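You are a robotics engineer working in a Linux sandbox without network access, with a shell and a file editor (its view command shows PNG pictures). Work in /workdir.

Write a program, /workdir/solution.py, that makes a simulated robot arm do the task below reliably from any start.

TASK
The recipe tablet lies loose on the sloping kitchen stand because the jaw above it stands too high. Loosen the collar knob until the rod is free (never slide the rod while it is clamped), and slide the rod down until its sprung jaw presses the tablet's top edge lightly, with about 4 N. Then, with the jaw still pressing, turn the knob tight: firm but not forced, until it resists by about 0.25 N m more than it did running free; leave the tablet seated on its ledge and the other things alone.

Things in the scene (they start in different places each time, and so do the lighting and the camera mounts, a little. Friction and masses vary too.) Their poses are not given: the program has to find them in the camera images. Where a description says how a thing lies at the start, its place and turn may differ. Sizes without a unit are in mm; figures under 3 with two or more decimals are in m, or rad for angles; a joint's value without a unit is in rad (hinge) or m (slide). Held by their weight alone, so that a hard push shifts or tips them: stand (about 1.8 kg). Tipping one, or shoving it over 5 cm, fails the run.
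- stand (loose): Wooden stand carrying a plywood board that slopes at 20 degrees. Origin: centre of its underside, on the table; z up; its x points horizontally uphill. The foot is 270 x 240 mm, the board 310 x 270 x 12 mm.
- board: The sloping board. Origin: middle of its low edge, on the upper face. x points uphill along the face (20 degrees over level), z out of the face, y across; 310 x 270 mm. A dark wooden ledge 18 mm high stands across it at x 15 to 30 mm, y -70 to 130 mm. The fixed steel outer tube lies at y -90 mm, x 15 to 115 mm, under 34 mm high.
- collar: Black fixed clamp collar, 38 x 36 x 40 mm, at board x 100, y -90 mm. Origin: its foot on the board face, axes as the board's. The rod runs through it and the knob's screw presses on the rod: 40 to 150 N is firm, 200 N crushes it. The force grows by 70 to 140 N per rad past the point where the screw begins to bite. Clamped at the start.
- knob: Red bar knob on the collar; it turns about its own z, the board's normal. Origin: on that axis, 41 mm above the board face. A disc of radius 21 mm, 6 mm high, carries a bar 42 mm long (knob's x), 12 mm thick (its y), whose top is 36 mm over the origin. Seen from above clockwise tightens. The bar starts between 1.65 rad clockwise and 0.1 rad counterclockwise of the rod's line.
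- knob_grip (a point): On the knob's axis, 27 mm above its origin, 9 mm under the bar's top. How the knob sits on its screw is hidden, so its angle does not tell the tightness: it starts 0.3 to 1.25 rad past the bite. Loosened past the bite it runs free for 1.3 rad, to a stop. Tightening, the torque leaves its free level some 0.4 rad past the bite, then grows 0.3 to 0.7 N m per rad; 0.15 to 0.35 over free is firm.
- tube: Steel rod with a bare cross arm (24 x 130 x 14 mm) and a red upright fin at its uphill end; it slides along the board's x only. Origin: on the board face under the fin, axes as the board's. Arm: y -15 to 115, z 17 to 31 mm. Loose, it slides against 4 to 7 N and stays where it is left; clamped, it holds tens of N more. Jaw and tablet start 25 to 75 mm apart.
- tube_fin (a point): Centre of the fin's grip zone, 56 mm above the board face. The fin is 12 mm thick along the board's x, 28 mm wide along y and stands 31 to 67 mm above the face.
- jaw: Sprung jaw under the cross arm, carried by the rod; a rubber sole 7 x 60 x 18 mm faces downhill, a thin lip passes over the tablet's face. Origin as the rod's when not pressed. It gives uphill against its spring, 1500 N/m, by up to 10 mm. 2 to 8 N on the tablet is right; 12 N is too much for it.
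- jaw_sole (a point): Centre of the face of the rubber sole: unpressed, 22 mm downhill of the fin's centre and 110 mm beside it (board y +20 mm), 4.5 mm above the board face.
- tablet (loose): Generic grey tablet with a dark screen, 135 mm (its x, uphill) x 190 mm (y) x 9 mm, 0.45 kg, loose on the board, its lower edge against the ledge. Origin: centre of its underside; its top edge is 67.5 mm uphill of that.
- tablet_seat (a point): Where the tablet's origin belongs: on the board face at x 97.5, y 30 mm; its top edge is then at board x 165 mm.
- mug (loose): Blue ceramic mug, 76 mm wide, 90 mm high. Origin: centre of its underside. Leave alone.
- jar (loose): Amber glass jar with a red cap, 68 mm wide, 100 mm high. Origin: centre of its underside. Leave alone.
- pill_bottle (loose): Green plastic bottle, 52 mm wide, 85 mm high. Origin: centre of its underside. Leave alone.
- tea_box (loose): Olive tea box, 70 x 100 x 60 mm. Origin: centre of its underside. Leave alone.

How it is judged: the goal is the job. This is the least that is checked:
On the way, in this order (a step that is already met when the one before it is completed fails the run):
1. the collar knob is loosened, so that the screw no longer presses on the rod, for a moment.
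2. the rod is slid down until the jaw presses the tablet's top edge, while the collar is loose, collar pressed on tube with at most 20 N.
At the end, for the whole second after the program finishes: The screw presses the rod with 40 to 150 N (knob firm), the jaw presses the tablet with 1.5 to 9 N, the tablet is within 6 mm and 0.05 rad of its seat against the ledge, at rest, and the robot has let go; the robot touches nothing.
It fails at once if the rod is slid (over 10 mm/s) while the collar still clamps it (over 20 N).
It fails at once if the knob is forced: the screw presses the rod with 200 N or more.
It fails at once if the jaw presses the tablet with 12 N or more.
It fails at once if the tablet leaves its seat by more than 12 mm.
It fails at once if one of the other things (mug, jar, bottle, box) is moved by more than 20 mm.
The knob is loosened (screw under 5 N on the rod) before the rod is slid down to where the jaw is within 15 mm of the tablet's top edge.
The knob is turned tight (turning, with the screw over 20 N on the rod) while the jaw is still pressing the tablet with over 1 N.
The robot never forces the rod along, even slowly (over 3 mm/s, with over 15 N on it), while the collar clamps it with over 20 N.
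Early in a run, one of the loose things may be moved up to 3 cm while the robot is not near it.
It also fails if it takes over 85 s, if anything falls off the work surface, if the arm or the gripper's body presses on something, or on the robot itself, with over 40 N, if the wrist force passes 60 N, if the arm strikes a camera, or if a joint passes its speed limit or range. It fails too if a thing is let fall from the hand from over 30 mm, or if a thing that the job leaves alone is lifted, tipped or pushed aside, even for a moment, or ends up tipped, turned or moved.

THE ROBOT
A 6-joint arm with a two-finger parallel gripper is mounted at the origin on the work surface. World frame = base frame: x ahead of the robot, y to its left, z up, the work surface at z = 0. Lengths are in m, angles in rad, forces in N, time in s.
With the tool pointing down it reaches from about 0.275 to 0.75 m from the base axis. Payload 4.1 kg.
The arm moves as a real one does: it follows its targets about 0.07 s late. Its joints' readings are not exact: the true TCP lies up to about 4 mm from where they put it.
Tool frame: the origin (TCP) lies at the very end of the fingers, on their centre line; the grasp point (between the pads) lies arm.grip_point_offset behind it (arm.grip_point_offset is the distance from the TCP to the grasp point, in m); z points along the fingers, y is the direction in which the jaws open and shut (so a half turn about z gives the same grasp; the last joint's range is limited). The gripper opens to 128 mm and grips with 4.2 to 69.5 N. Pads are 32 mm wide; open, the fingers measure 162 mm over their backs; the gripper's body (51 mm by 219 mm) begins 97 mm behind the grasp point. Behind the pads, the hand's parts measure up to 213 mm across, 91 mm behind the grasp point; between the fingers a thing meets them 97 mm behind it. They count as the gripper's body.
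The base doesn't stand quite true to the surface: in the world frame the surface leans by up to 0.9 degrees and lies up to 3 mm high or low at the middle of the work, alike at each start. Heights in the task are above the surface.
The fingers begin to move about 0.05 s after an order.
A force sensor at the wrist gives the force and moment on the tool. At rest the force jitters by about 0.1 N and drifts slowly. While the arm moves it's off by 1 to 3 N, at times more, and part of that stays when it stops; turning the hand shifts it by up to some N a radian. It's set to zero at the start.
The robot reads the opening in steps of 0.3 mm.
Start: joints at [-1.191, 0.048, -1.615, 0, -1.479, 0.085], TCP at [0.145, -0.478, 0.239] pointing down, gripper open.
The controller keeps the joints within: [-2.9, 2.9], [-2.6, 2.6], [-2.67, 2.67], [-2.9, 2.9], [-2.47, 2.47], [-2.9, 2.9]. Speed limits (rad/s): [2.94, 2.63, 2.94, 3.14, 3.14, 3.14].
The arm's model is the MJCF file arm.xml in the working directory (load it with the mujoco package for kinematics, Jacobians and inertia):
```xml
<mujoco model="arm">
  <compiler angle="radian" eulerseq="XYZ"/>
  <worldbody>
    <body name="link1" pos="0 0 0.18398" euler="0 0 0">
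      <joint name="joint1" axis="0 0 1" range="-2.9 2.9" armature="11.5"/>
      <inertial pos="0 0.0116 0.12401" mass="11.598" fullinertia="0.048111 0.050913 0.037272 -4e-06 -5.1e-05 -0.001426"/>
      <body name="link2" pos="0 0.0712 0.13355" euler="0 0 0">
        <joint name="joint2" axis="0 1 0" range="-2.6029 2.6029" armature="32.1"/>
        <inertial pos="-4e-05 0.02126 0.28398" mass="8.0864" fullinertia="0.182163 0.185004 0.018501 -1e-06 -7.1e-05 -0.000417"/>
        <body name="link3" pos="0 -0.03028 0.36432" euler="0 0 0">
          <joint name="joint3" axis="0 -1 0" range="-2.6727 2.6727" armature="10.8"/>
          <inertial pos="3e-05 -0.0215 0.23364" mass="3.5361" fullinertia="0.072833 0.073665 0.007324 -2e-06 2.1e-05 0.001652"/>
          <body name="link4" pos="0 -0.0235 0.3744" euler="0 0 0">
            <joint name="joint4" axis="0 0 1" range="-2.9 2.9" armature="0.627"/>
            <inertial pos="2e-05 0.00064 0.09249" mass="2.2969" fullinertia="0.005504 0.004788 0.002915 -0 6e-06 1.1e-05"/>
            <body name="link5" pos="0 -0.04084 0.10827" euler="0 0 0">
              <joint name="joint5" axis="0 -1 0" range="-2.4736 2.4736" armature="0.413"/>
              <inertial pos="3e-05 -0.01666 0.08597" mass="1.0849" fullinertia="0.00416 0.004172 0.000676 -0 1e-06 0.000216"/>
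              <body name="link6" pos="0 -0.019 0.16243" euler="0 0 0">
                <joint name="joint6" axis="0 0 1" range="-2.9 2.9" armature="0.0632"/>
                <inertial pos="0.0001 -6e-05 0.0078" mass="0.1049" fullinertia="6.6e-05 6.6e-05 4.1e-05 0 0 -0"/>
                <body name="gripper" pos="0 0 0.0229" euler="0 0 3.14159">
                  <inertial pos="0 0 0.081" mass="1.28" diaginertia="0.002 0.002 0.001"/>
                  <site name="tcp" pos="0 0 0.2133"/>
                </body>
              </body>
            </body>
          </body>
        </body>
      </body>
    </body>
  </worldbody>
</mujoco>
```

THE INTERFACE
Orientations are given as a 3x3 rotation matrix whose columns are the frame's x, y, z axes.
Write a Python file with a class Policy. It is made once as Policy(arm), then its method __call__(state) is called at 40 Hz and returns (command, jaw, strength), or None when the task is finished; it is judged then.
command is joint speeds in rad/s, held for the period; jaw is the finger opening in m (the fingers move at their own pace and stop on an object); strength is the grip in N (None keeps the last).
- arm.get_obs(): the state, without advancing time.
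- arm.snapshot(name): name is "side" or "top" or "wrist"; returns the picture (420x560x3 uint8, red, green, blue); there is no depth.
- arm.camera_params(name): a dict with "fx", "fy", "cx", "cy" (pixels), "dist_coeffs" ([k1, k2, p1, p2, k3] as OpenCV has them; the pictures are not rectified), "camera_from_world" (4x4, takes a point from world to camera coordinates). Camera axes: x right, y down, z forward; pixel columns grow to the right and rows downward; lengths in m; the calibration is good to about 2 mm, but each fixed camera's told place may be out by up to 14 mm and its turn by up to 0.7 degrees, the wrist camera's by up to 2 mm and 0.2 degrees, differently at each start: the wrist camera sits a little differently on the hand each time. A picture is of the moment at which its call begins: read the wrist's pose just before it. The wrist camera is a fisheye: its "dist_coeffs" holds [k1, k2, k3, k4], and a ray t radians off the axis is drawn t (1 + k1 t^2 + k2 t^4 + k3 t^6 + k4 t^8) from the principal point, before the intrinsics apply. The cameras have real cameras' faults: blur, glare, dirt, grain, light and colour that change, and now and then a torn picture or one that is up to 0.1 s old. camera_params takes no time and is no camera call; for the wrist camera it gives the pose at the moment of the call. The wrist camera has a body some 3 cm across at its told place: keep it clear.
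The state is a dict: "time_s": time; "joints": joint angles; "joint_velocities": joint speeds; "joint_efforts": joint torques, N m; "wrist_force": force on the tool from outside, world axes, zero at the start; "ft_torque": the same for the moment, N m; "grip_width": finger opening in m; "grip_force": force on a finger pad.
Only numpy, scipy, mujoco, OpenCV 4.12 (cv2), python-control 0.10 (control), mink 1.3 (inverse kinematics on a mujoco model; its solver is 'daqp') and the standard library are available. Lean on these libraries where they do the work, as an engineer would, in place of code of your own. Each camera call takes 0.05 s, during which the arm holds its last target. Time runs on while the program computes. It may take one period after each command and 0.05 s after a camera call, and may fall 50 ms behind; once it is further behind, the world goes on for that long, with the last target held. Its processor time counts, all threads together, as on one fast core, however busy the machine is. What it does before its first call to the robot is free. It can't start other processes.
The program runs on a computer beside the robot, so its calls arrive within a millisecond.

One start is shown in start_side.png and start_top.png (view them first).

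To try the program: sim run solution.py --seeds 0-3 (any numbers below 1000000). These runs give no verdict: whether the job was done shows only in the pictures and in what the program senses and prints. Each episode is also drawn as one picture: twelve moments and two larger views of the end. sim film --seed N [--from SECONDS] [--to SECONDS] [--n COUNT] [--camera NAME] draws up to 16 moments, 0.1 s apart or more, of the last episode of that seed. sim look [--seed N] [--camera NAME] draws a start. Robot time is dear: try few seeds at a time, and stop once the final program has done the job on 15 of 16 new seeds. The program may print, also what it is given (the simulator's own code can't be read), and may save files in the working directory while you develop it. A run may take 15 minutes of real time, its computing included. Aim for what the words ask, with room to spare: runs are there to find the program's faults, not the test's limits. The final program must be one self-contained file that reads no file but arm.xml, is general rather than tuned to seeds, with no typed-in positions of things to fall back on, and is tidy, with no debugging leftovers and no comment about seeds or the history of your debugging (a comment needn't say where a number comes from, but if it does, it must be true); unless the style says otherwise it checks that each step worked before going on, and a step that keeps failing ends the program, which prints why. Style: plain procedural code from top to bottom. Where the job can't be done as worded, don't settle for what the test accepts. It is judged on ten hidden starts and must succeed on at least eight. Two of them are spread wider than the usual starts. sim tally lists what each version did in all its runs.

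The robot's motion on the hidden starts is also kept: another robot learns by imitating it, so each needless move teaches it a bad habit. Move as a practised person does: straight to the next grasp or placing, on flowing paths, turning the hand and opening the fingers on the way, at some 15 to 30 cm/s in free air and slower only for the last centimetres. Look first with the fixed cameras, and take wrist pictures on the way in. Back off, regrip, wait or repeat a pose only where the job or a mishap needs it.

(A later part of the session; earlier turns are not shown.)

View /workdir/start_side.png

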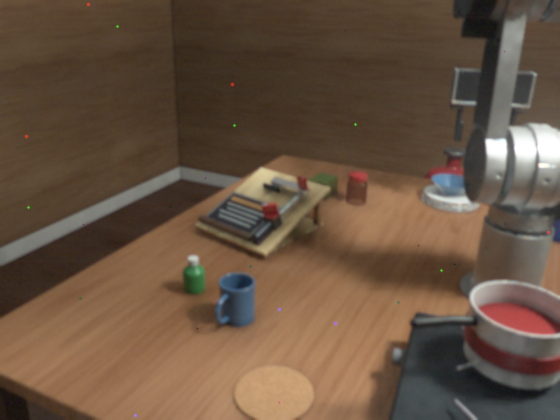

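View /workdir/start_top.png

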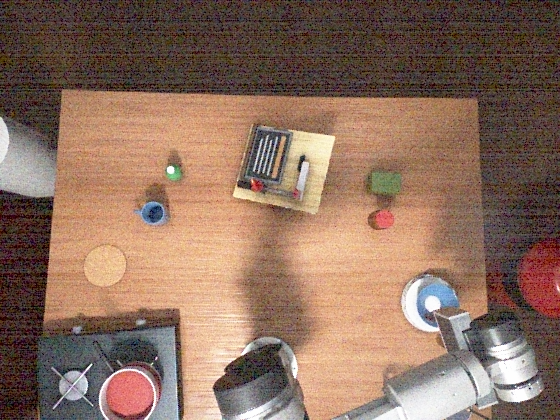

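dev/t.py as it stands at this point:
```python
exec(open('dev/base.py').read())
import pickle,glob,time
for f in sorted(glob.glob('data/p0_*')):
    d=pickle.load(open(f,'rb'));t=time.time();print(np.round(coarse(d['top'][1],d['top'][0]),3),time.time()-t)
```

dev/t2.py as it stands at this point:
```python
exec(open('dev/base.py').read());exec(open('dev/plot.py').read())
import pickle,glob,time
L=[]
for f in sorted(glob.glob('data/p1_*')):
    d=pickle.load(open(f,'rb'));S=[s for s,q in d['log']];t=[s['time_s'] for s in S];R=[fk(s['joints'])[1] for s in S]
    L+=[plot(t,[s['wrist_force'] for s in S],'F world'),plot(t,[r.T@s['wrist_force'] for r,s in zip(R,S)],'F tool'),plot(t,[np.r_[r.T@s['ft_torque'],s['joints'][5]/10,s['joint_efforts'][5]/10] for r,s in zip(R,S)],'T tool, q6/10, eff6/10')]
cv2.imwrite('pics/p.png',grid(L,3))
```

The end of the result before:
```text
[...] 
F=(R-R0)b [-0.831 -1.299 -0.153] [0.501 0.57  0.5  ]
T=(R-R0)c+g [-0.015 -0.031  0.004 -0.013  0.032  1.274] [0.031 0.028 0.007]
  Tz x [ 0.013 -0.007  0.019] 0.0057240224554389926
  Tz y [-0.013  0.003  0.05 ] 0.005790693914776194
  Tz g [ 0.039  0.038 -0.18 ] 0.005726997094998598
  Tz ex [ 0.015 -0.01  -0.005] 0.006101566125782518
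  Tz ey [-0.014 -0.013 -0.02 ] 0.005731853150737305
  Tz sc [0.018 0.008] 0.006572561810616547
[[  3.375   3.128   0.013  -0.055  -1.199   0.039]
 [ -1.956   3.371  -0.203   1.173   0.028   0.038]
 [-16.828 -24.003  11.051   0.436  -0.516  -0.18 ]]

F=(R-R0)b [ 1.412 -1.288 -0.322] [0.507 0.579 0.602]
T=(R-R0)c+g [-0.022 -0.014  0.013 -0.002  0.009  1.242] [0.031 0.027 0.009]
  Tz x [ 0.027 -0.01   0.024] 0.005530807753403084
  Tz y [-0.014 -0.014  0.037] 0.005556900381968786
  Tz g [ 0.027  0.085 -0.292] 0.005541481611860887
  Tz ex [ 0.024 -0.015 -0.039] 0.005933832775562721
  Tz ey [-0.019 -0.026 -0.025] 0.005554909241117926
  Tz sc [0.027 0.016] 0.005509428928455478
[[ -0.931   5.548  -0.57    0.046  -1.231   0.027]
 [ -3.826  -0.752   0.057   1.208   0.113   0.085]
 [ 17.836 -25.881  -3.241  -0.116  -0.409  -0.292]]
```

```bash
cd /workdir; cat > dev/t4.py <<'E'
exec(open('dev/base.py').read());exec(open('dev/plot.py').read())
import pickle,glob,time
np.set_printoptions(precision=4,suppress=True,linewidth=200)
E=[((310,-135,0),(310,135,0)),((0,-135,0),(310,-135,0)),((170,135,0),(310,135,0)),((0,-135,0),(0,135,0)),((165,-65,9),(165,125,9))]
P=[];U=[]
for a,b in E:
    a=np.array(a)/1e3;b=np.array(b)/1e3
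    for u in np.linspace(.05,.95,25):P.append(a+(b-a)*u);U.append((b-a)/np.linalg.norm(b-a))
P=np.array(P);U=np.array(U)
def pose(x): return x[:3],Rot.from_euler('ZYX',[x[3],-SLOPE+x[4],x[5]]).as_matrix()
def pr(cam,x,P): o,B=pose(x);return project(cam,o+P@B.T)
def fit(views,x):
    for rng in (14,10,8,6,4,3,2,2):
      Js=[];rs=[]
      for cam,im in views:
        f=cv2.GaussianBlur(im.astype(np.float32),(0,0),.8)
        uv=pr(cam,x,P);t=pr(cam,x,P+U*1e-3)-uv;n=np.c_[-t[:,1],t[:,0]]/np.linalg.norm(t,axis=1)[:,None]
        s=np.arange(-rng-.5,rng+.6,.25);g=(uv[:,None]+n[:,None]*s[None,:,None]).astype(np.float32)
        pf=cv2.remap(f,g[...,0],g[...,1],cv2.INTER_LINEAR)
        pf=cv2.blur(pf,(1,5));G=np.linalg.norm(pf[:,4:]-pf[:,:-4],axis=2);r=s[2:-2][G.argmax(1)]
        Js.append(np.stack([((pr(cam,x+np.eye(6)[k]*1e-5,P)-uv)*n).sum(1)/1e-5 for k in range(6)],1));rs.append(r)
      J=np.vstack(Js);r=np.concatenate(rs);d=np.zeros(6)
      for _ in range(8):
            w=1/(1+((r-J@d)/(rng/5))**2);L=np.diag([0,0,0,0,1e4,1e4])
            d=np.linalg.solve(J.T@(J*w[:,None])+L,J.T@(w*r)-L@x)
      x=x+d
    return x,np.median(np.abs(r))
L=[];K=[]
for f in sorted(glob.glob('data/p1_*')):
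    d=pickle.load(open(f,'rb'));c=d['coarse'];x=np.array([c[0],c[1],H,c[2],0,0]);print(x)
    for i in (2,3,4,5):
        cam,im,s=d['pics'][i];x,e=fit([(cam,im)],x);print(i,x,e)
        if i==3:
            G=np.stack(np.broadcast_arrays(np.arange(-20,330,.4)[None],np.arange(150,-150,-.4)[:,None],9),-1)/1e3
            uv=pr(cam,x,G).astype(np.float32);W=cv2.remap(im,uv[...,0],uv[...,1],cv2.INTER_CUBIC)[...,::-1].copy()
            for v in range(0,320,20):cv2.putText(W,'|%d'%v,(int((v+20)/.4)-1,12),0,.35,(255,0,0))
            for v in range(-140,150,20):cv2.putText(W,'_%d'%v,(0,int((150-v)/.4)),0,.35,(255,0,0))
            L.append(W)
        G=np.stack(np.broadcast_arrays(np.arange(60,140,.2)[None],np.arange(-50,-130,-.2)[:,None],77),-1)/1e3
        uv=pr(cam,x,G).astype(np.float32);W=cv2.remap(im,uv[...,0],uv[...,1],cv2.INTER_CUBIC)[...,::-1].copy();cv2.circle(W,(200,200),105,(255,255,0));cv2.circle(W,(200,200),2,(255,255,0));K.append(W)
cv2.imwrite('pics/p.png',grid(L,2));cv2.imwrite('pics/k.png',grid(K,4))
E
python3 dev/t4.py
```

View /workdir/pics/p.png

View /workdir/pics/k.png

```text
[ 0.6002  0.098   0.035  -1.885   0.      0.    ]
2 [ 0.5982  0.0969  0.0202 -1.9099 -0.005  -0.0007] 0.0
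3 [ 0.598   0.0967  0.0199 -1.9078 -0.0058 -0.0013] 0.0
4 [ 0.5979  0.0956  0.0197 -1.9066 -0.0064  0.0008] 0.25
5 [ 0.6019  0.1039  0.0184 -1.9063 -0.0048 -0.005 ] 0.25
[ 0.5144  0.15    0.035  -1.2566  0.      0.    ]
2 [ 0.5174  0.1338  0.0177 -1.2558  0.0005 -0.0027] 0.25
3 [ 0.5187  0.134   0.02   -1.2583  0.0069 -0.004 ] 0.25
4 [ 0.5166  0.1321  0.0178 -1.2539 -0.0072 -0.0028] 0.0
5 [ 0.521   0.1339  0.0205 -1.2541  0.0068 -0.0009] 0.25
[ 0.5875  0.1487  0.035  -1.5708  0.      0.    ]
2 [ 0.5806  0.1653  0.0187 -1.5127 -0.0011 -0.0036] 0.25
3 [ 0.5809  0.1655  0.0194 -1.5133 -0.002  -0.0017] 0.0
4 [ 0.5803  0.1654  0.0196 -1.513  -0.0042 -0.0029] 0.0
5 [ 0.5868  0.177   0.0321 -1.5537  0.0101 -0.0112] 1.0
[ 0.6682  0.0969  0.035  -1.885   0.      0.    ]
2 [ 0.6522  0.0943  0.0195 -1.8579 -0.003   0.0004] 0.25
3 [ 0.6517  0.0944  0.0193 -1.8562 -0.0048 -0.0018] 0.0
4 [ 0.6529  0.0935  0.0199 -1.8594 -0.005   0.0024] 0.0
5 [ 0.6537  0.0957  0.0192 -1.8572 -0.0037 -0.0007] 0.0
```

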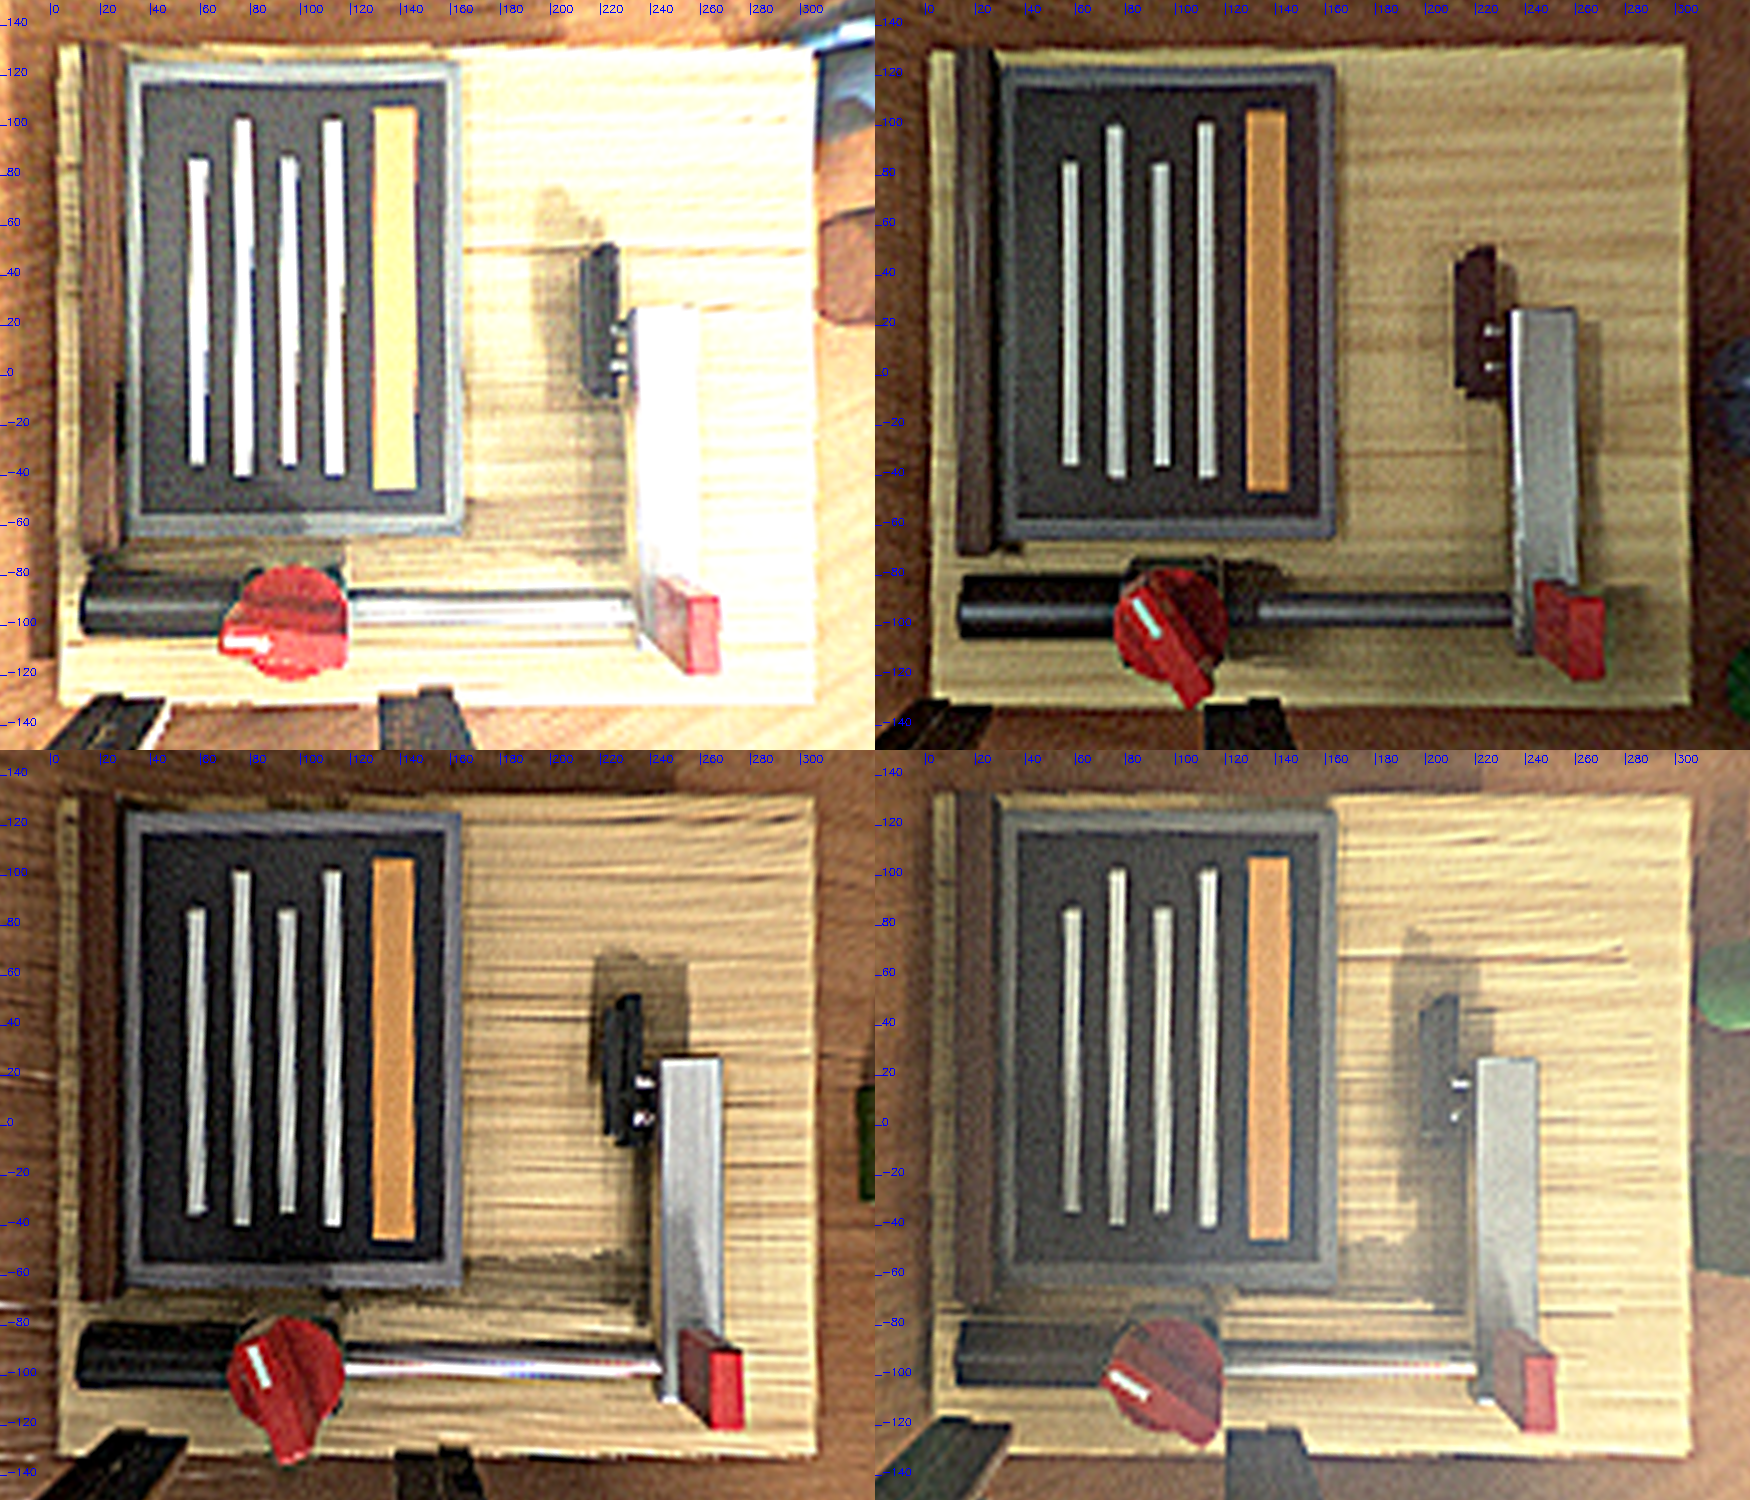

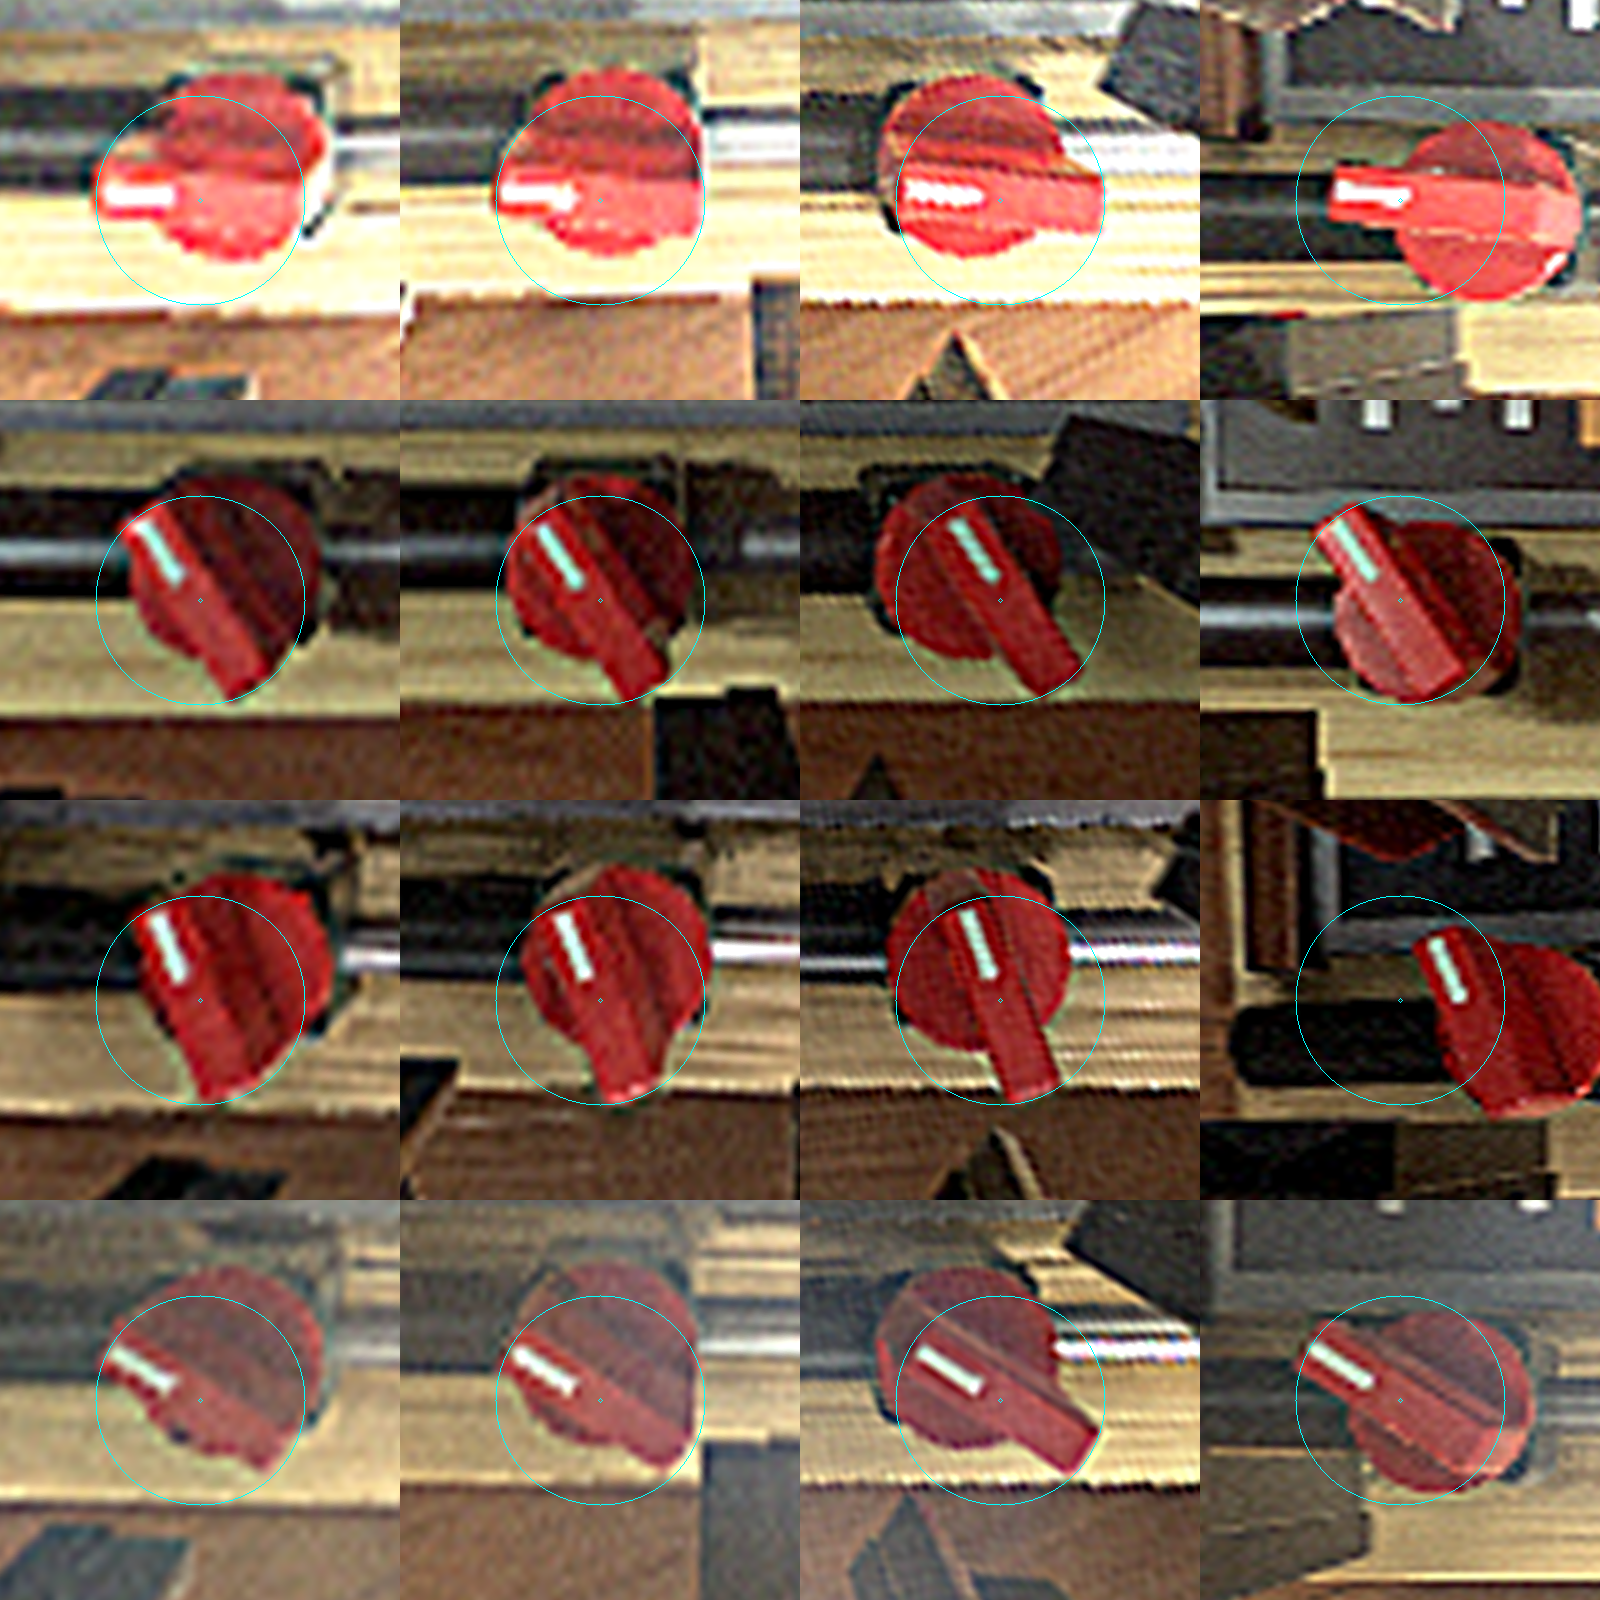

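```bash
cd /workdir; cat > dev/part1.py <<'E'
"""Clamp the recipe tablet: loosen the knob, slide the jaw onto the tablet, tighten the knob.

The top camera finds the stand, the wrist camera refines it on the way in, and the wrist
force sensor decides when the jaw presses and when the knob is firm. The steps are
generators that yield one command per control period; do_job() lists them in order.
"""
from types import SimpleNamespace

import cv2
import mujoco
import numpy as np
from scipy.optimize import least_squares
from scipy.spatial.transform import Rotation

cv2.setNumThreads(1)

MM = 1e-3
DT = 0.025

# The stand's shape, in the board's frame (x uphill, z out of the face).
SLOPE = np.radians(20)
LOW_EDGE_HEIGHT = 20 * MM
BOARD_MIDDLE = np.array([155, 0, 0]) * MM
KNOB_GRIP = np.array([100, -90, 68]) * MM
FIN_GRIP = np.array([0, -90, 56]) * MM
FIN_X_AT_TOUCH = (165 + 22) * MM
FIN_X_RANGE = FIN_X_AT_TOUCH + np.array([15, 90]) * MM
BAR_ANGLE_RANGE = (-1.9, 0.35)
GRIP_THICKNESS = 12 * MM
JAW_SPRING = 1500.0
# The bright stripes on the tablet's screen: x from, x to, y from, y to (mm).
STRIPES = [(56.3, 62.7, -35.5, 85.5), (74.3, 80.7, -40.5, 101.5), (92.3, 98.7, -35.5, 85.5),
           (110.3, 116.7, -40.5, 101.5), (129.5, 145.5, -46.5, 106.5)]


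class Failure(Exception):
    """A step that did not work; the message says why."""


# ---------------------------------------------------------------- vision
# A board pose is (x, y, z, yaw, pitch error, roll error, tablet's sideways shift).

def board_axes(board):
    return Rotation.from_euler("ZYX", [board[3], board[4] - SLOPE, board[5]]).as_matrix()


def to_world(board, points):
    return board[:3] + points @ board_axes(board).T


def project(camera, points):
    """Pixels of world points, for the pinhole cameras and for the fisheye."""
    frame, k = camera["camera_from_world"], camera["dist_coeffs"]
    x, y, z = np.moveaxis(points @ frame[:3, :3].T + frame[:3, 3], -1, 0)
    radius = np.hypot(x, y) + 1e-12
    if len(k) == 4:
        angle = np.arctan2(radius, z)
        scale = angle * np.polyval([*k[::-1], 1], angle ** 2) / radius
    else:
        scale = np.polyval([k[4], k[1], k[0], 1], np.minimum((radius / z) ** 2, 0.7)) / z
    return np.stack([camera["fx"] * scale * x + camera["cx"], camera["fy"] * scale * y + camera["cy"]], -1)


def sample(image, pixels):
    return cv2.remap(image, pixels.astype(np.float32), None, cv2.INTER_LINEAR, borderMode=cv2.BORDER_REPLICATE)


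def camera_place(camera):
    return np.linalg.inv(camera["camera_from_world"])[:3, 3]


def visible(view, points):
    """Which world points are not hidden by the hand (a fixed camera's view has no hand)."""
    if view.tool is None:
        return np.ones(points.shape[:-1], bool)
    place, axes, opening = view.tool
    eye = (camera_place(view.camera) - place) @ axes
    rays = (points - place) @ axes - eye
    share = (19 * MM - eye[0]) / np.minimum(rays[..., 0], -1e-6)
    y, z = eye[1] + share * rays[..., 1], eye[2] + share * rays[..., 2]
    behind_fingers = (z < 4 * MM) & (np.abs(y) < opening / 2 + 22 * MM - 0.6 * z)
    return (share > 1) | ~(behind_fingers | (z < -70 * MM))


def colour_features(image):
    red, green, blue = cv2.split(image.astype(np.float32))
    return cv2.merge([0.4 * green, 2 * (red - green), green - blue])


def paint_board():
    """The board and 20 mm of table around it, at 1 mm per pixel."""
    picture = np.full((310, 350, 3), (195, 135, 90), np.uint8)
    patches = [((0, 310, -135, 135), (235, 215, 150)), ((15, 30, -70, 130), (80, 60, 50)),
               ((30, 165, -65, 125), (75, 75, 80)), ((15, 115, -105, -75), (50, 50, 50)),
               ((70, 110, -112, -72), (210, 60, 60)), (STRIPES[-1], (240, 175, 100))]
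    for corners, colour in patches + [(stripe, (220, 220, 220)) for stripe in STRIPES[:-1]]:
        x0, x1, y0, y1 = np.round(corners).astype(int)
        picture[y0 + 155:y1 + 155, x0 + 20:x1 + 20] = colour
    return picture


def trace_edges():
    """Points on the board's and the tablet's edges, their normals (towards the brighter side)
    and whether they belong to the tablet."""
    lines = [((0, -135), (310, -135), 0, 30), ((310, -135), (310, 135), 0, 26),
             ((310, 135), (170, 135), 0, 14), ((0, 135), (0, -135), 0, 26), ((165, 125), (165, -65), 9, 18)]
    for x0, x1, y0, y1 in STRIPES:
        lines += [((x0, y0), (x1, y0), 9.5, 2), ((x1, y0), (x1, y1), 9.5, 9),
                  ((x1, y1), (x0, y1), 9.5, 2), ((x0, y1), (x0, y0), 9.5, 9)]
    points, normals = [], []
    for start, end, height, count in lines:
        along = np.subtract(end, start)
        for share in np.arange(1, count + 1) / (count + 1):
            points.append([*(start + share * along), height])
            normals.append(np.array([-along[1], along[0], 0]) / np.linalg.norm(along))
    points = np.array(points) * MM
    return points, np.array(normals), points[:, 2] > 0


BOARD_PICTURE = paint_board()
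EDGE_POINTS, EDGE_NORMALS, EDGE_ON_TABLET = trace_edges()


def match_board(view, middle, yaws, reach, step, rise):
    """Rough board poses, best first, from matching the painted board around the point `middle`.

    The picture is laid onto a plane that climbs by `rise` per metre along the board's x."""
    size = np.round(np.array(BOARD_PICTURE.shape[1::-1]) * MM / step).astype(int)
    template = colour_features(cv2.resize(BOARD_PICTURE, size, interpolation=cv2.INTER_AREA))
    margin = int(reach / step)
    xs, ys = [(np.arange(n + 2 * margin) - (n - 1) / 2 - margin) * step for n in size]
    grid = np.stack(np.meshgrid(xs, ys), -1)
    features = colour_features(cv2.GaussianBlur(view.image, (0, 0), 0.8))
    eye = camera_place(view.camera)
    middle_height = LOW_EDGE_HEIGHT + BOARD_MIDDLE[0] * np.sin(SLOPE)
    matches = []
    for yaw in yaws:
        cos, sin = np.cos(yaw), np.sin(yaw)
        plane = np.array([[cos * np.cos(SLOPE), sin * np.cos(SLOPE), rise], [-sin, cos, 0]])
        points = np.array([*middle[:2], middle_height]) + grid @ plane
        flat, seen = sample(features, project(view.camera, points)), visible(view, points)
        flat[~seen] = cv2.mean(flat, seen.astype(np.uint8))[:3]
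        _, score, _, corner = cv2.minMaxLoc(cv2.matchTemplate(flat, template, cv2.TM_CCOEFF_NORMED))
        ray = np.array([*middle[:2], middle_height]) + (np.array(corner) - margin) * step @ plane - eye
        board = np.array([*(eye + ray * (middle_height - eye[2]) / ray[2]), yaw, 0, 0, 0])
        board[:3] = to_world(board, -BOARD_MIDDLE)
        matches.append((score, board))
    return [board for _, board in sorted(matches, key=lambda match: -match[0])]


def edge_points(board):
    return to_world(board, EDGE_POINTS + np.outer(EDGE_ON_TABLET, [0, board[6], 0]))


def fit_board(view, board):
    """Pull the board's edges onto the picture's; returns the pose and the share of edges that agree."""
    brightness = cv2.GaussianBlur(view.image[..., 1:].sum(2, dtype=np.float32), (0, 0), 0.7)
    expected = np.array([0, 0, LOW_EDGE_HEIGHT, 0, 0, 0, 0])
    stiffness = np.diag([0, 0, 6 * MM ** 1, 0, 0.012, 0.012, 2 * MM])
    stiffness[stiffness > 0] **= -2
    for reach in np.array([9, 8, 6, 5, 4, 4]) * MM:
        points = edge_points(board)
        seen = visible(view, points)
        if seen.sum() < 60:
            return board, 0.0
        points, normals = points[seen], EDGE_NORMALS[seen] @ board_axes(board).T
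        pixels = project(view.camera, points)
        along = project(view.camera, points + MM * np.cross(normals, board_axes(board)[:, 2])) - pixels
        inward = project(view.camera, points + MM * normals) - pixels
        across = along[:, ::-1] * [1, -1] / np.linalg.norm(along, axis=1, keepdims=True)
        pixels_per_mm = np.sum(across * inward, 1)
        across *= np.sign(pixels_per_mm)[:, None]
        half = max(2.0, reach / MM * np.median(np.abs(pixels_per_mm)))
        offsets = np.arange(-half - 0.5, half + 0.51, 0.125)
        profiles = sample(brightness, pixels[:, None] + offsets[:, None] * across[:, None])
        steps = cv2.blur(profiles[:, 8:] - profiles[:, :-8], (7, 1))
        misses = offsets[4:-4][steps.argmax(1)]
        trust = np.clip(steps.max(1) / (0.15 * np.percentile(steps.max(1), 80) + 3), 0, 1) ** 2
        jacobian = np.stack([np.sum((project(view.camera, edge_points(board + nudge)[seen]) - pixels) * across, 1)
                             for nudge in 1e-5 * np.eye(7)], 1) / 1e-5
        change = np.zeros(7)
        for tolerance in np.geomspace(half, max(0.4, half / 6), 6):
            weighted = jacobian.T * trust / (1 + ((misses - jacobian @ change) / tolerance) ** 2)
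            change = np.linalg.solve(weighted @ jacobian + stiffness + np.eye(7),
                                     weighted @ misses + stiffness @ (expected - board))
        board = board + change
    return board, np.mean((np.abs(misses - jacobian @ change) < 0.6) & (trust > 0.25))


def box_corners(half_x, half_y, bottom, top, middle_x=0):
    return np.array([(middle_x + x, y, z) for x in (-half_x, half_x) for y in (-half_y, half_y)
                     for z in (bottom, top)]) * MM


def knob_shapes(angle, dx=0.0, dy=0.0):
    """The knob as convex shapes to draw in order: (corners in the board's frame, is it red)."""
    rim = np.linspace(0, 2 * np.pi, 20, endpoint=False)
    disc = np.vstack([np.c_[21 * np.cos(rim), 21 * np.sin(rim), np.full(20, z)] for z in (41, 47)]) * MM
    turn = cv2.Rodrigues(np.array([0, 0, angle]))[0]
    foot = np.array([KNOB_GRIP[0] + dx, KNOB_GRIP[1] + dy, 0])
    return [(foot + disc, True), (foot + box_corners(21, 6, 47, 77) @ turn.T, True),
            (foot + box_corners(7, 1.6, 77, 77.4, -12) @ turn.T, False)]


def fin_shapes(x, dy=0.0):
    return [(box_corners(6, 14, 31, 67) + [x, FIN_GRIP[1] + dy, 0], True)]


def red_matcher(view, board, region):
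    """A function giving the pixel errors between drawn red shapes and the picture around `region`."""
    axes, fine = board_axes(board), 4
    outline = project(view.camera, to_world(board, region))
    low = np.clip(np.floor(outline.min(0)).astype(int) - 3, 0, np.array(view.image.shape[1::-1]) - 4)
    high = np.maximum(np.ceil(outline.max(0)).astype(int) + 4, low + 4)
    patch = view.image[low[1]:high[1], low[0]:high[0]].astype(np.float32)
    red, green, blue = cv2.split(patch)
    redness = (red - green - np.maximum(green - blue, 0)) / (red + 25)
    redness = cv2.GaussianBlur(np.clip(redness / (0.6 * np.percentile(redness, 98) + 1e-3), 0, 1), (0, 0), 0.6)

    def errors(shapes):
        canvas = np.zeros((fine * patch.shape[0], fine * patch.shape[1]), np.uint8)
        for corners, is_red in shapes:
            pixels = (project(view.camera, board[:3] + corners @ axes.T) - low + 0.5) * fine - 0.5
            hull = cv2.convexHull(np.round(16 * pixels).astype(np.int32))
            cv2.fillConvexPoly(canvas, hull, 255 * is_red, cv2.LINE_AA, 4)
        drawn = cv2.resize(canvas, patch.shape[1::-1], interpolation=cv2.INTER_AREA).astype(np.float32) / 255
        return (cv2.GaussianBlur(drawn, (0, 0), 0.8) - redness).ravel()

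    return errors


def fit_shapes(errors, shapes, guesses, steps):
    """The parameters of `shapes` that match best, and the share of the red that they explain."""
    start = min(guesses, key=lambda guess: np.sum(errors(shapes(*guess)) ** 2))
    nudges = np.diag(steps)

    def slopes(values):
        return np.stack([(errors(shapes(*(values + nudge))) - errors(shapes(*(values - nudge)))) / (2 * step)
                         for nudge, step in zip(nudges, steps)], 1).astype(float)

    fit = least_squares(lambda values: errors(shapes(*values)).astype(float), start, slopes, x_scale=steps, max_nfev=4)
    return fit.x, 1 - 2 * fit.cost / (np.sum(errors([]) ** 2) + 1e-6)


def find_knob(view, board):
    """The bar's angle, the knob's offset from where the board puts it, and the match's quality."""
    errors = red_matcher(view, board, box_corners(23, 23, 41, 77) + KNOB_GRIP * [1, 1, 0])
    guesses = [(angle, 0, 0) for angle in np.linspace(*BAR_ANGLE_RANGE, 16)]
    values, quality = fit_shapes(errors, knob_shapes, guesses, [0.06, 0.7 * MM, 0.7 * MM])
    return values[0], np.array([*values[1:], 0]), quality


def find_fin(view, board, x_range):
    """The fin's place along the board and the match's quality."""
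    errors = red_matcher(view, board, np.vstack([fin_shapes(x)[0][0] for x in x_range]))
    guesses = [(x, 0) for x in np.arange(*x_range, 4 * MM)]
    values, quality = fit_shapes(errors, fin_shapes, guesses, [0.7 * MM, 0.7 * MM])
    return values[0], quality

E
cat > dev/t5.py <<'E'
exec(open('dev/base.py').read());exec(open('dev/plot.py').read());exec(open('dev/part1.py').read())
import pickle,glob,time
np.set_printoptions(precision=4,suppress=True,linewidth=200)
def top(cam,im):
    v=SimpleNamespace(camera=cam,image=im,tool=None);t0=time.time()
    bs=match_board(v,np.array([.52,0]),np.radians(np.arange(-180,180,10)),.36,9*MM,0);t1=time.time()
    r=[fit_board(v,b) for b in bs[:3]];b,q=max(r,key=lambda x:x[1]);t2=time.time()
    print('top',b,[round(x[1],2) for x in r],find_knob(v,b),np.round(find_fin(v,b,FIN_X_RANGE),4),np.round([t1-t0,t2-t1,time.time()-t2],3));return b
for f in sorted(glob.glob('data/p0_*')):
    d=pickle.load(open(f,'rb'));top(*d['top'][:2])
for f in sorted(glob.glob('data/p1_*')):
    d=pickle.load(open(f,'rb'));b0=top(*d['top'])
    for i in (2,3,4,5):
        cam,im,s=d['pics'][i];v=SimpleNamespace(camera=cam,image=im,tool=(*fk(s['joints']),s['grip_width']));t0=time.time()
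        bb=b0+np.r_[np.random.uniform(-.025,.025,2),0,np.random.uniform(-.1,.1),0,0,0]
        b1=match_board(v,to_world(bb,BOARD_MIDDLE),bb[3]+np.linspace(-.12,.12,5),.06,4*MM,np.sin(SLOPE))[0];t1=time.time()
        b,q=fit_board(v,b1);t2=time.time();k=find_knob(v,b);t3=time.time()
        print(i,b,round(q,2),(b1-b)[[0,1,3]],'knob',round(k[0],3),k[1][:2]*1e3,round(k[2],2),to_world(b,KNOB_GRIP+k[1]),np.round(find_fin(v,b,FIN_X_RANGE),4),np.round([t1-t0,t2-t1,t3-t2,time.time()-t3],3))
E
OMP_NUM_THREADS=1 python3 dev/t5.py
```

```text
top [ 0.5818  0.1555  0.0251 -1.5103  0.0002  0.0012 -0.0001] [np.float64(0.92), np.float64(0.49), np.float64(0.92)] (np.float64(-0.9837278894016838), array([-0.0005,  0.0026,  0.    ]), np.float64(0.9087520527492734)) [0.246  0.9465] [0.096 0.035 0.012]
top [ 0.5115  0.1531  0.0207 -1.255   0.0024  0.0006 -0.0002] [np.float64(0.83), np.float64(0.19), np.float64(0.85)] (np.float64(-0.9354467267451163), array([0.0033, 0.0021, 0.    ]), np.float64(0.8873374900589639)) [0.2394 0.8033] [0.09  0.033 0.012]
top [ 0.6053  0.0972  0.0288 -1.9182  0.0052  0.0023  0.0001] [np.float64(0.89), np.float64(0.89), np.float64(0.89)] (np.float64(0.1537940242324252), array([-0.001 ,  0.0012,  0.    ]), np.float64(0.9284105282047739)) [0.2362 0.9609] [0.084 0.033 0.012]
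top [ 0.6651  0.0997  0.0292 -1.8577  0.008   0.0021  0.0004] [np.float64(0.84), np.float64(0.85), np.float64(0.18)] (np.float64(-0.4565851317252405), array([-0.003 ,  0.0027,  0.    ]), np.float64(0.8420316378875791)) [0.2234 0.9437] [0.087 0.032 0.011]
top [ 0.5728  0.1535  0.0167 -1.8711  0.0065  0.0001 -0.    ] [np.float64(0.85), np.float64(0.85), np.float64(0.2)] (np.float64(-0.028409084868410386), array([0.0004, 0.0019, 0.    ]), np.float64(0.9351439405183344)) [0.2529 0.8966] [0.083 0.032 0.011]
top [ 0.6275  0.1407  0.0252 -1.758   0.0054  0.0035  0.0004] [np.float64(0.88), np.float64(0.88), np.float64(0.16)] (np.float64(-0.7875595019190917), array([0.0001, 0.0015, 0.    ]), np.float64(0.9113695394537213)) [0.2495 0.9697] [0.083 0.032 0.012]
top [ 0.5325  0.2126  0.0225 -1.6526  0.0049  0.0025  0.0005] [np.float64(0.84), np.float64(0.84), np.float64(0.2)] (np.float64(-0.15992368604510812), array([0.0005, 0.0014, 0.    ]), np.float64(0.8300015282363065)) [0.2432 0.9043] [0.089 0.033 0.01 ]
top [ 0.6347  0.2335  0.0238 -1.731   0.0017  0.0013  0.0004] [np.float64(0.87), np.float64(0.88), np.float64(0.15)] (np.float64(-0.2098018661969153), array([0.001 , 0.0027, 0.    ]), np.float64(0.8814983229825566)) [0.2131 0.9279] [0.087 0.031 0.011]
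top [ 0.6053  0.0972  0.0288 -1.9182  0.0052  0.0023  0.0001] [np.float64(0.89), np.float64(0.89), np.float64(0.89)] (np.float64(0.1537940242324252), array([-0.001 ,  0.0012,  0.    ]), np.float64(0.9284105282047739)) [0.2362 0.9609] [0.08  0.03  0.011]
2 [ 0.598   0.097   0.0202 -1.908  -0.0058 -0.0012  0.0005] 0.9 [-0.0006  0.0017 -0.0186] knob -0.028 [-1.4549  0.6164] 0.85 [0.491  0.0617 0.1183] [0.2404 0.5133] [0.013 0.011 0.009 0.003]
3 [ 0.5979  0.0969  0.0206 -1.907  -0.0045 -0.0016  0.0005] 0.91 [-0.0045  0.0037  0.0118] knob -0.088 [-0.8044  0.2452] 0.9 [0.4904 0.0609 0.1188] [0.2395 0.6508] [0.013 0.011 0.009 0.003]
4 [ 0.5984  0.0955  0.0206 -1.9076 -0.0044 -0.0028  0.0003] 0.91 [-0.0069 -0.0006  0.0581] knob -0.102 [-0.3651 -0.1913] 0.86 [0.4904 0.0593 0.1191] [ 0.2749 -0.3189] [0.013 0.011 0.01  0.004]
5 [ 0.6003  0.0976  0.0216 -1.9095 -0.0031 -0.0038  0.0001] 0.88 [-0.0026  0.0006  0.018 ] knob -0.087 [-0.4693 -0.175 ] 0.93 [0.4923 0.0616 0.1201] [0.241  0.4715] [0.014 0.01  0.008 0.003]
top [ 0.5115  0.1531  0.0207 -1.255   0.0024  0.0006 -0.0002] [np.float64(0.83), np.float64(0.19), np.float64(0.85)] (np.float64(-0.9354467267451163), array([0.0033, 0.0021, 0.    ]), np.float64(0.8873374900589639)) [0.2394 0.8033] [0.08  0.031 0.011]
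2 [ 0.517   0.1342  0.0169 -1.2542 -0.0058 -0.0045  0.0003] 0.92 [-0.0035  0.0014  0.0183] knob -0.979 [-0.0345 -0.0866] 0.85 [0.4535 0.0398 0.1158] [0.2413 0.7448] [0.014 0.011 0.009 0.003]
3 [ 0.5173  0.1339  0.0181 -1.2541 -0.0034 -0.0052  0.0004] 0.91 [-0.0024 -0.0021  0.008 ] knob -1.007 [ 0.0803 -0.4947] 0.87 [0.4536 0.039  0.1169] [0.2412 0.7305] [0.014 0.011 0.009 0.003]
4 [ 0.517   0.1325  0.0195 -1.2558 -0.0003 -0.0036  0.    ] 0.92 [-0.001  -0.007   0.0405] knob -0.981 [ 0.1744 -0.134 ] 0.82 [0.4535 0.0374 0.118 ] [ 0.2764 -0.4776] [0.014 0.011 0.007 0.004]
5 [ 0.5205  0.1348  0.0199 -1.2543 -0.0002 -0.0062  0.0001] 0.89 [-0.0005  0.0005  0.0125] knob -0.956 [-0.3961 -0.1195] 0.89 [0.4571 0.0403 0.1184] [0.2409 0.6709] [0.014 0.011 0.007 0.003]
top [ 0.5818  0.1555  0.0251 -1.5103  0.0002  0.0012 -0.0001] [np.float64(0.92), np.float64(0.49), np.float64(0.92)] (np.float64(-0.9837278894016838), array([-0.0005,  0.0026,  0.    ]), np.float64(0.9087520527492734)) [0.246  0.9465] [0.081 0.032 0.012]
2 [ 0.5803  0.1663  0.019  -1.5118 -0.0045 -0.0025  0.0004] 0.91 [-0.0033  0.0038  0.0032] knob -1.188 [-0.613   0.0402] 0.92 [0.4948 0.0915 0.1175] [0.2511 0.6041] [0.014 0.011 0.008 0.003]
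3 [ 0.5803  0.1659  0.0194 -1.5112 -0.0045 -0.002   0.0006] 0.92 [-0.0091 -0.0019  0.0259] knob -1.216 [-0.416  -0.2887] 0.91 [0.4945 0.0908 0.1178] [0.25   0.6471] [0.014 0.011 0.009 0.003]
4 [ 0.5803  0.1655  0.0194 -1.5126 -0.0039 -0.0026  0.0006] 0.91 [-0.0056 -0.0041  0.0321] knob -1.206 [ 0.0071 -0.2898] 0.89 [0.4945 0.0901 0.118 ] [ 0.2698 -0.41  ] [0.015 0.012 0.01  0.004]
5 [ 0.5812  0.1661  0.0212 -1.5116 -0.0011 -0.0023  0.0004] 0.86 [ 0.0007 -0.      0.0199] knob -1.187 [-0.8885  0.6784] 0.95 [0.4963 0.0912 0.1193] [0.25  0.638] [0.014 0.011 0.008 0.003]
top [ 0.6651  0.0997  0.0292 -1.8577  0.008   0.0021  0.0004] [np.float64(0.84), np.float64(0.85), np.float64(0.18)] (np.float64(-0.4565851317252405), array([-0.003 ,  0.0027,  0.    ]), np.float64(0.8420316378875791)) [0.2234 0.9437] [0.081 0.03  0.011]
2 [ 0.652   0.0947  0.0192 -1.8569 -0.0065  0.0001  0.0004] 0.94 [-0.0041  0.0023  0.0227] knob -0.543 [-0.9939  0.3505] 0.88 [0.5465 0.0536 0.1174] [0.2273 0.6198] [0.014 0.011 0.008 0.003]
3 [ 0.6522  0.0945  0.0189 -1.8575 -0.0081 -0.0019  0.0003] 0.95 [-0.005   0.0012  0.0303] knob -0.551 [-0.3741 -0.3802] 0.84 [0.5459 0.0533 0.1176] [0.2269 0.4363] [0.014 0.011 0.008 0.003]
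4 [ 0.6531  0.0936  0.0201 -1.8584 -0.0033 -0.0003  0.0001] 0.97 [-0.0053 -0.0012  0.04  ] knob -0.572 [ 0.0117 -0.5967] 0.85 [0.5462 0.0518 0.1185] [ 0.2756 -0.3172] [0.014 0.011 0.01  0.004]
5 [ 0.6543  0.0963  0.0201 -1.8582 -0.0022 -0.0056  0.0003] 0.89 [-0.002   0.004   0.0136] knob -0.54 [-0.6275  0.0184] 0.92 [0.5486 0.0548 0.1186] [0.2265 0.5755] [0.014 0.011 0.009 0.003]
```

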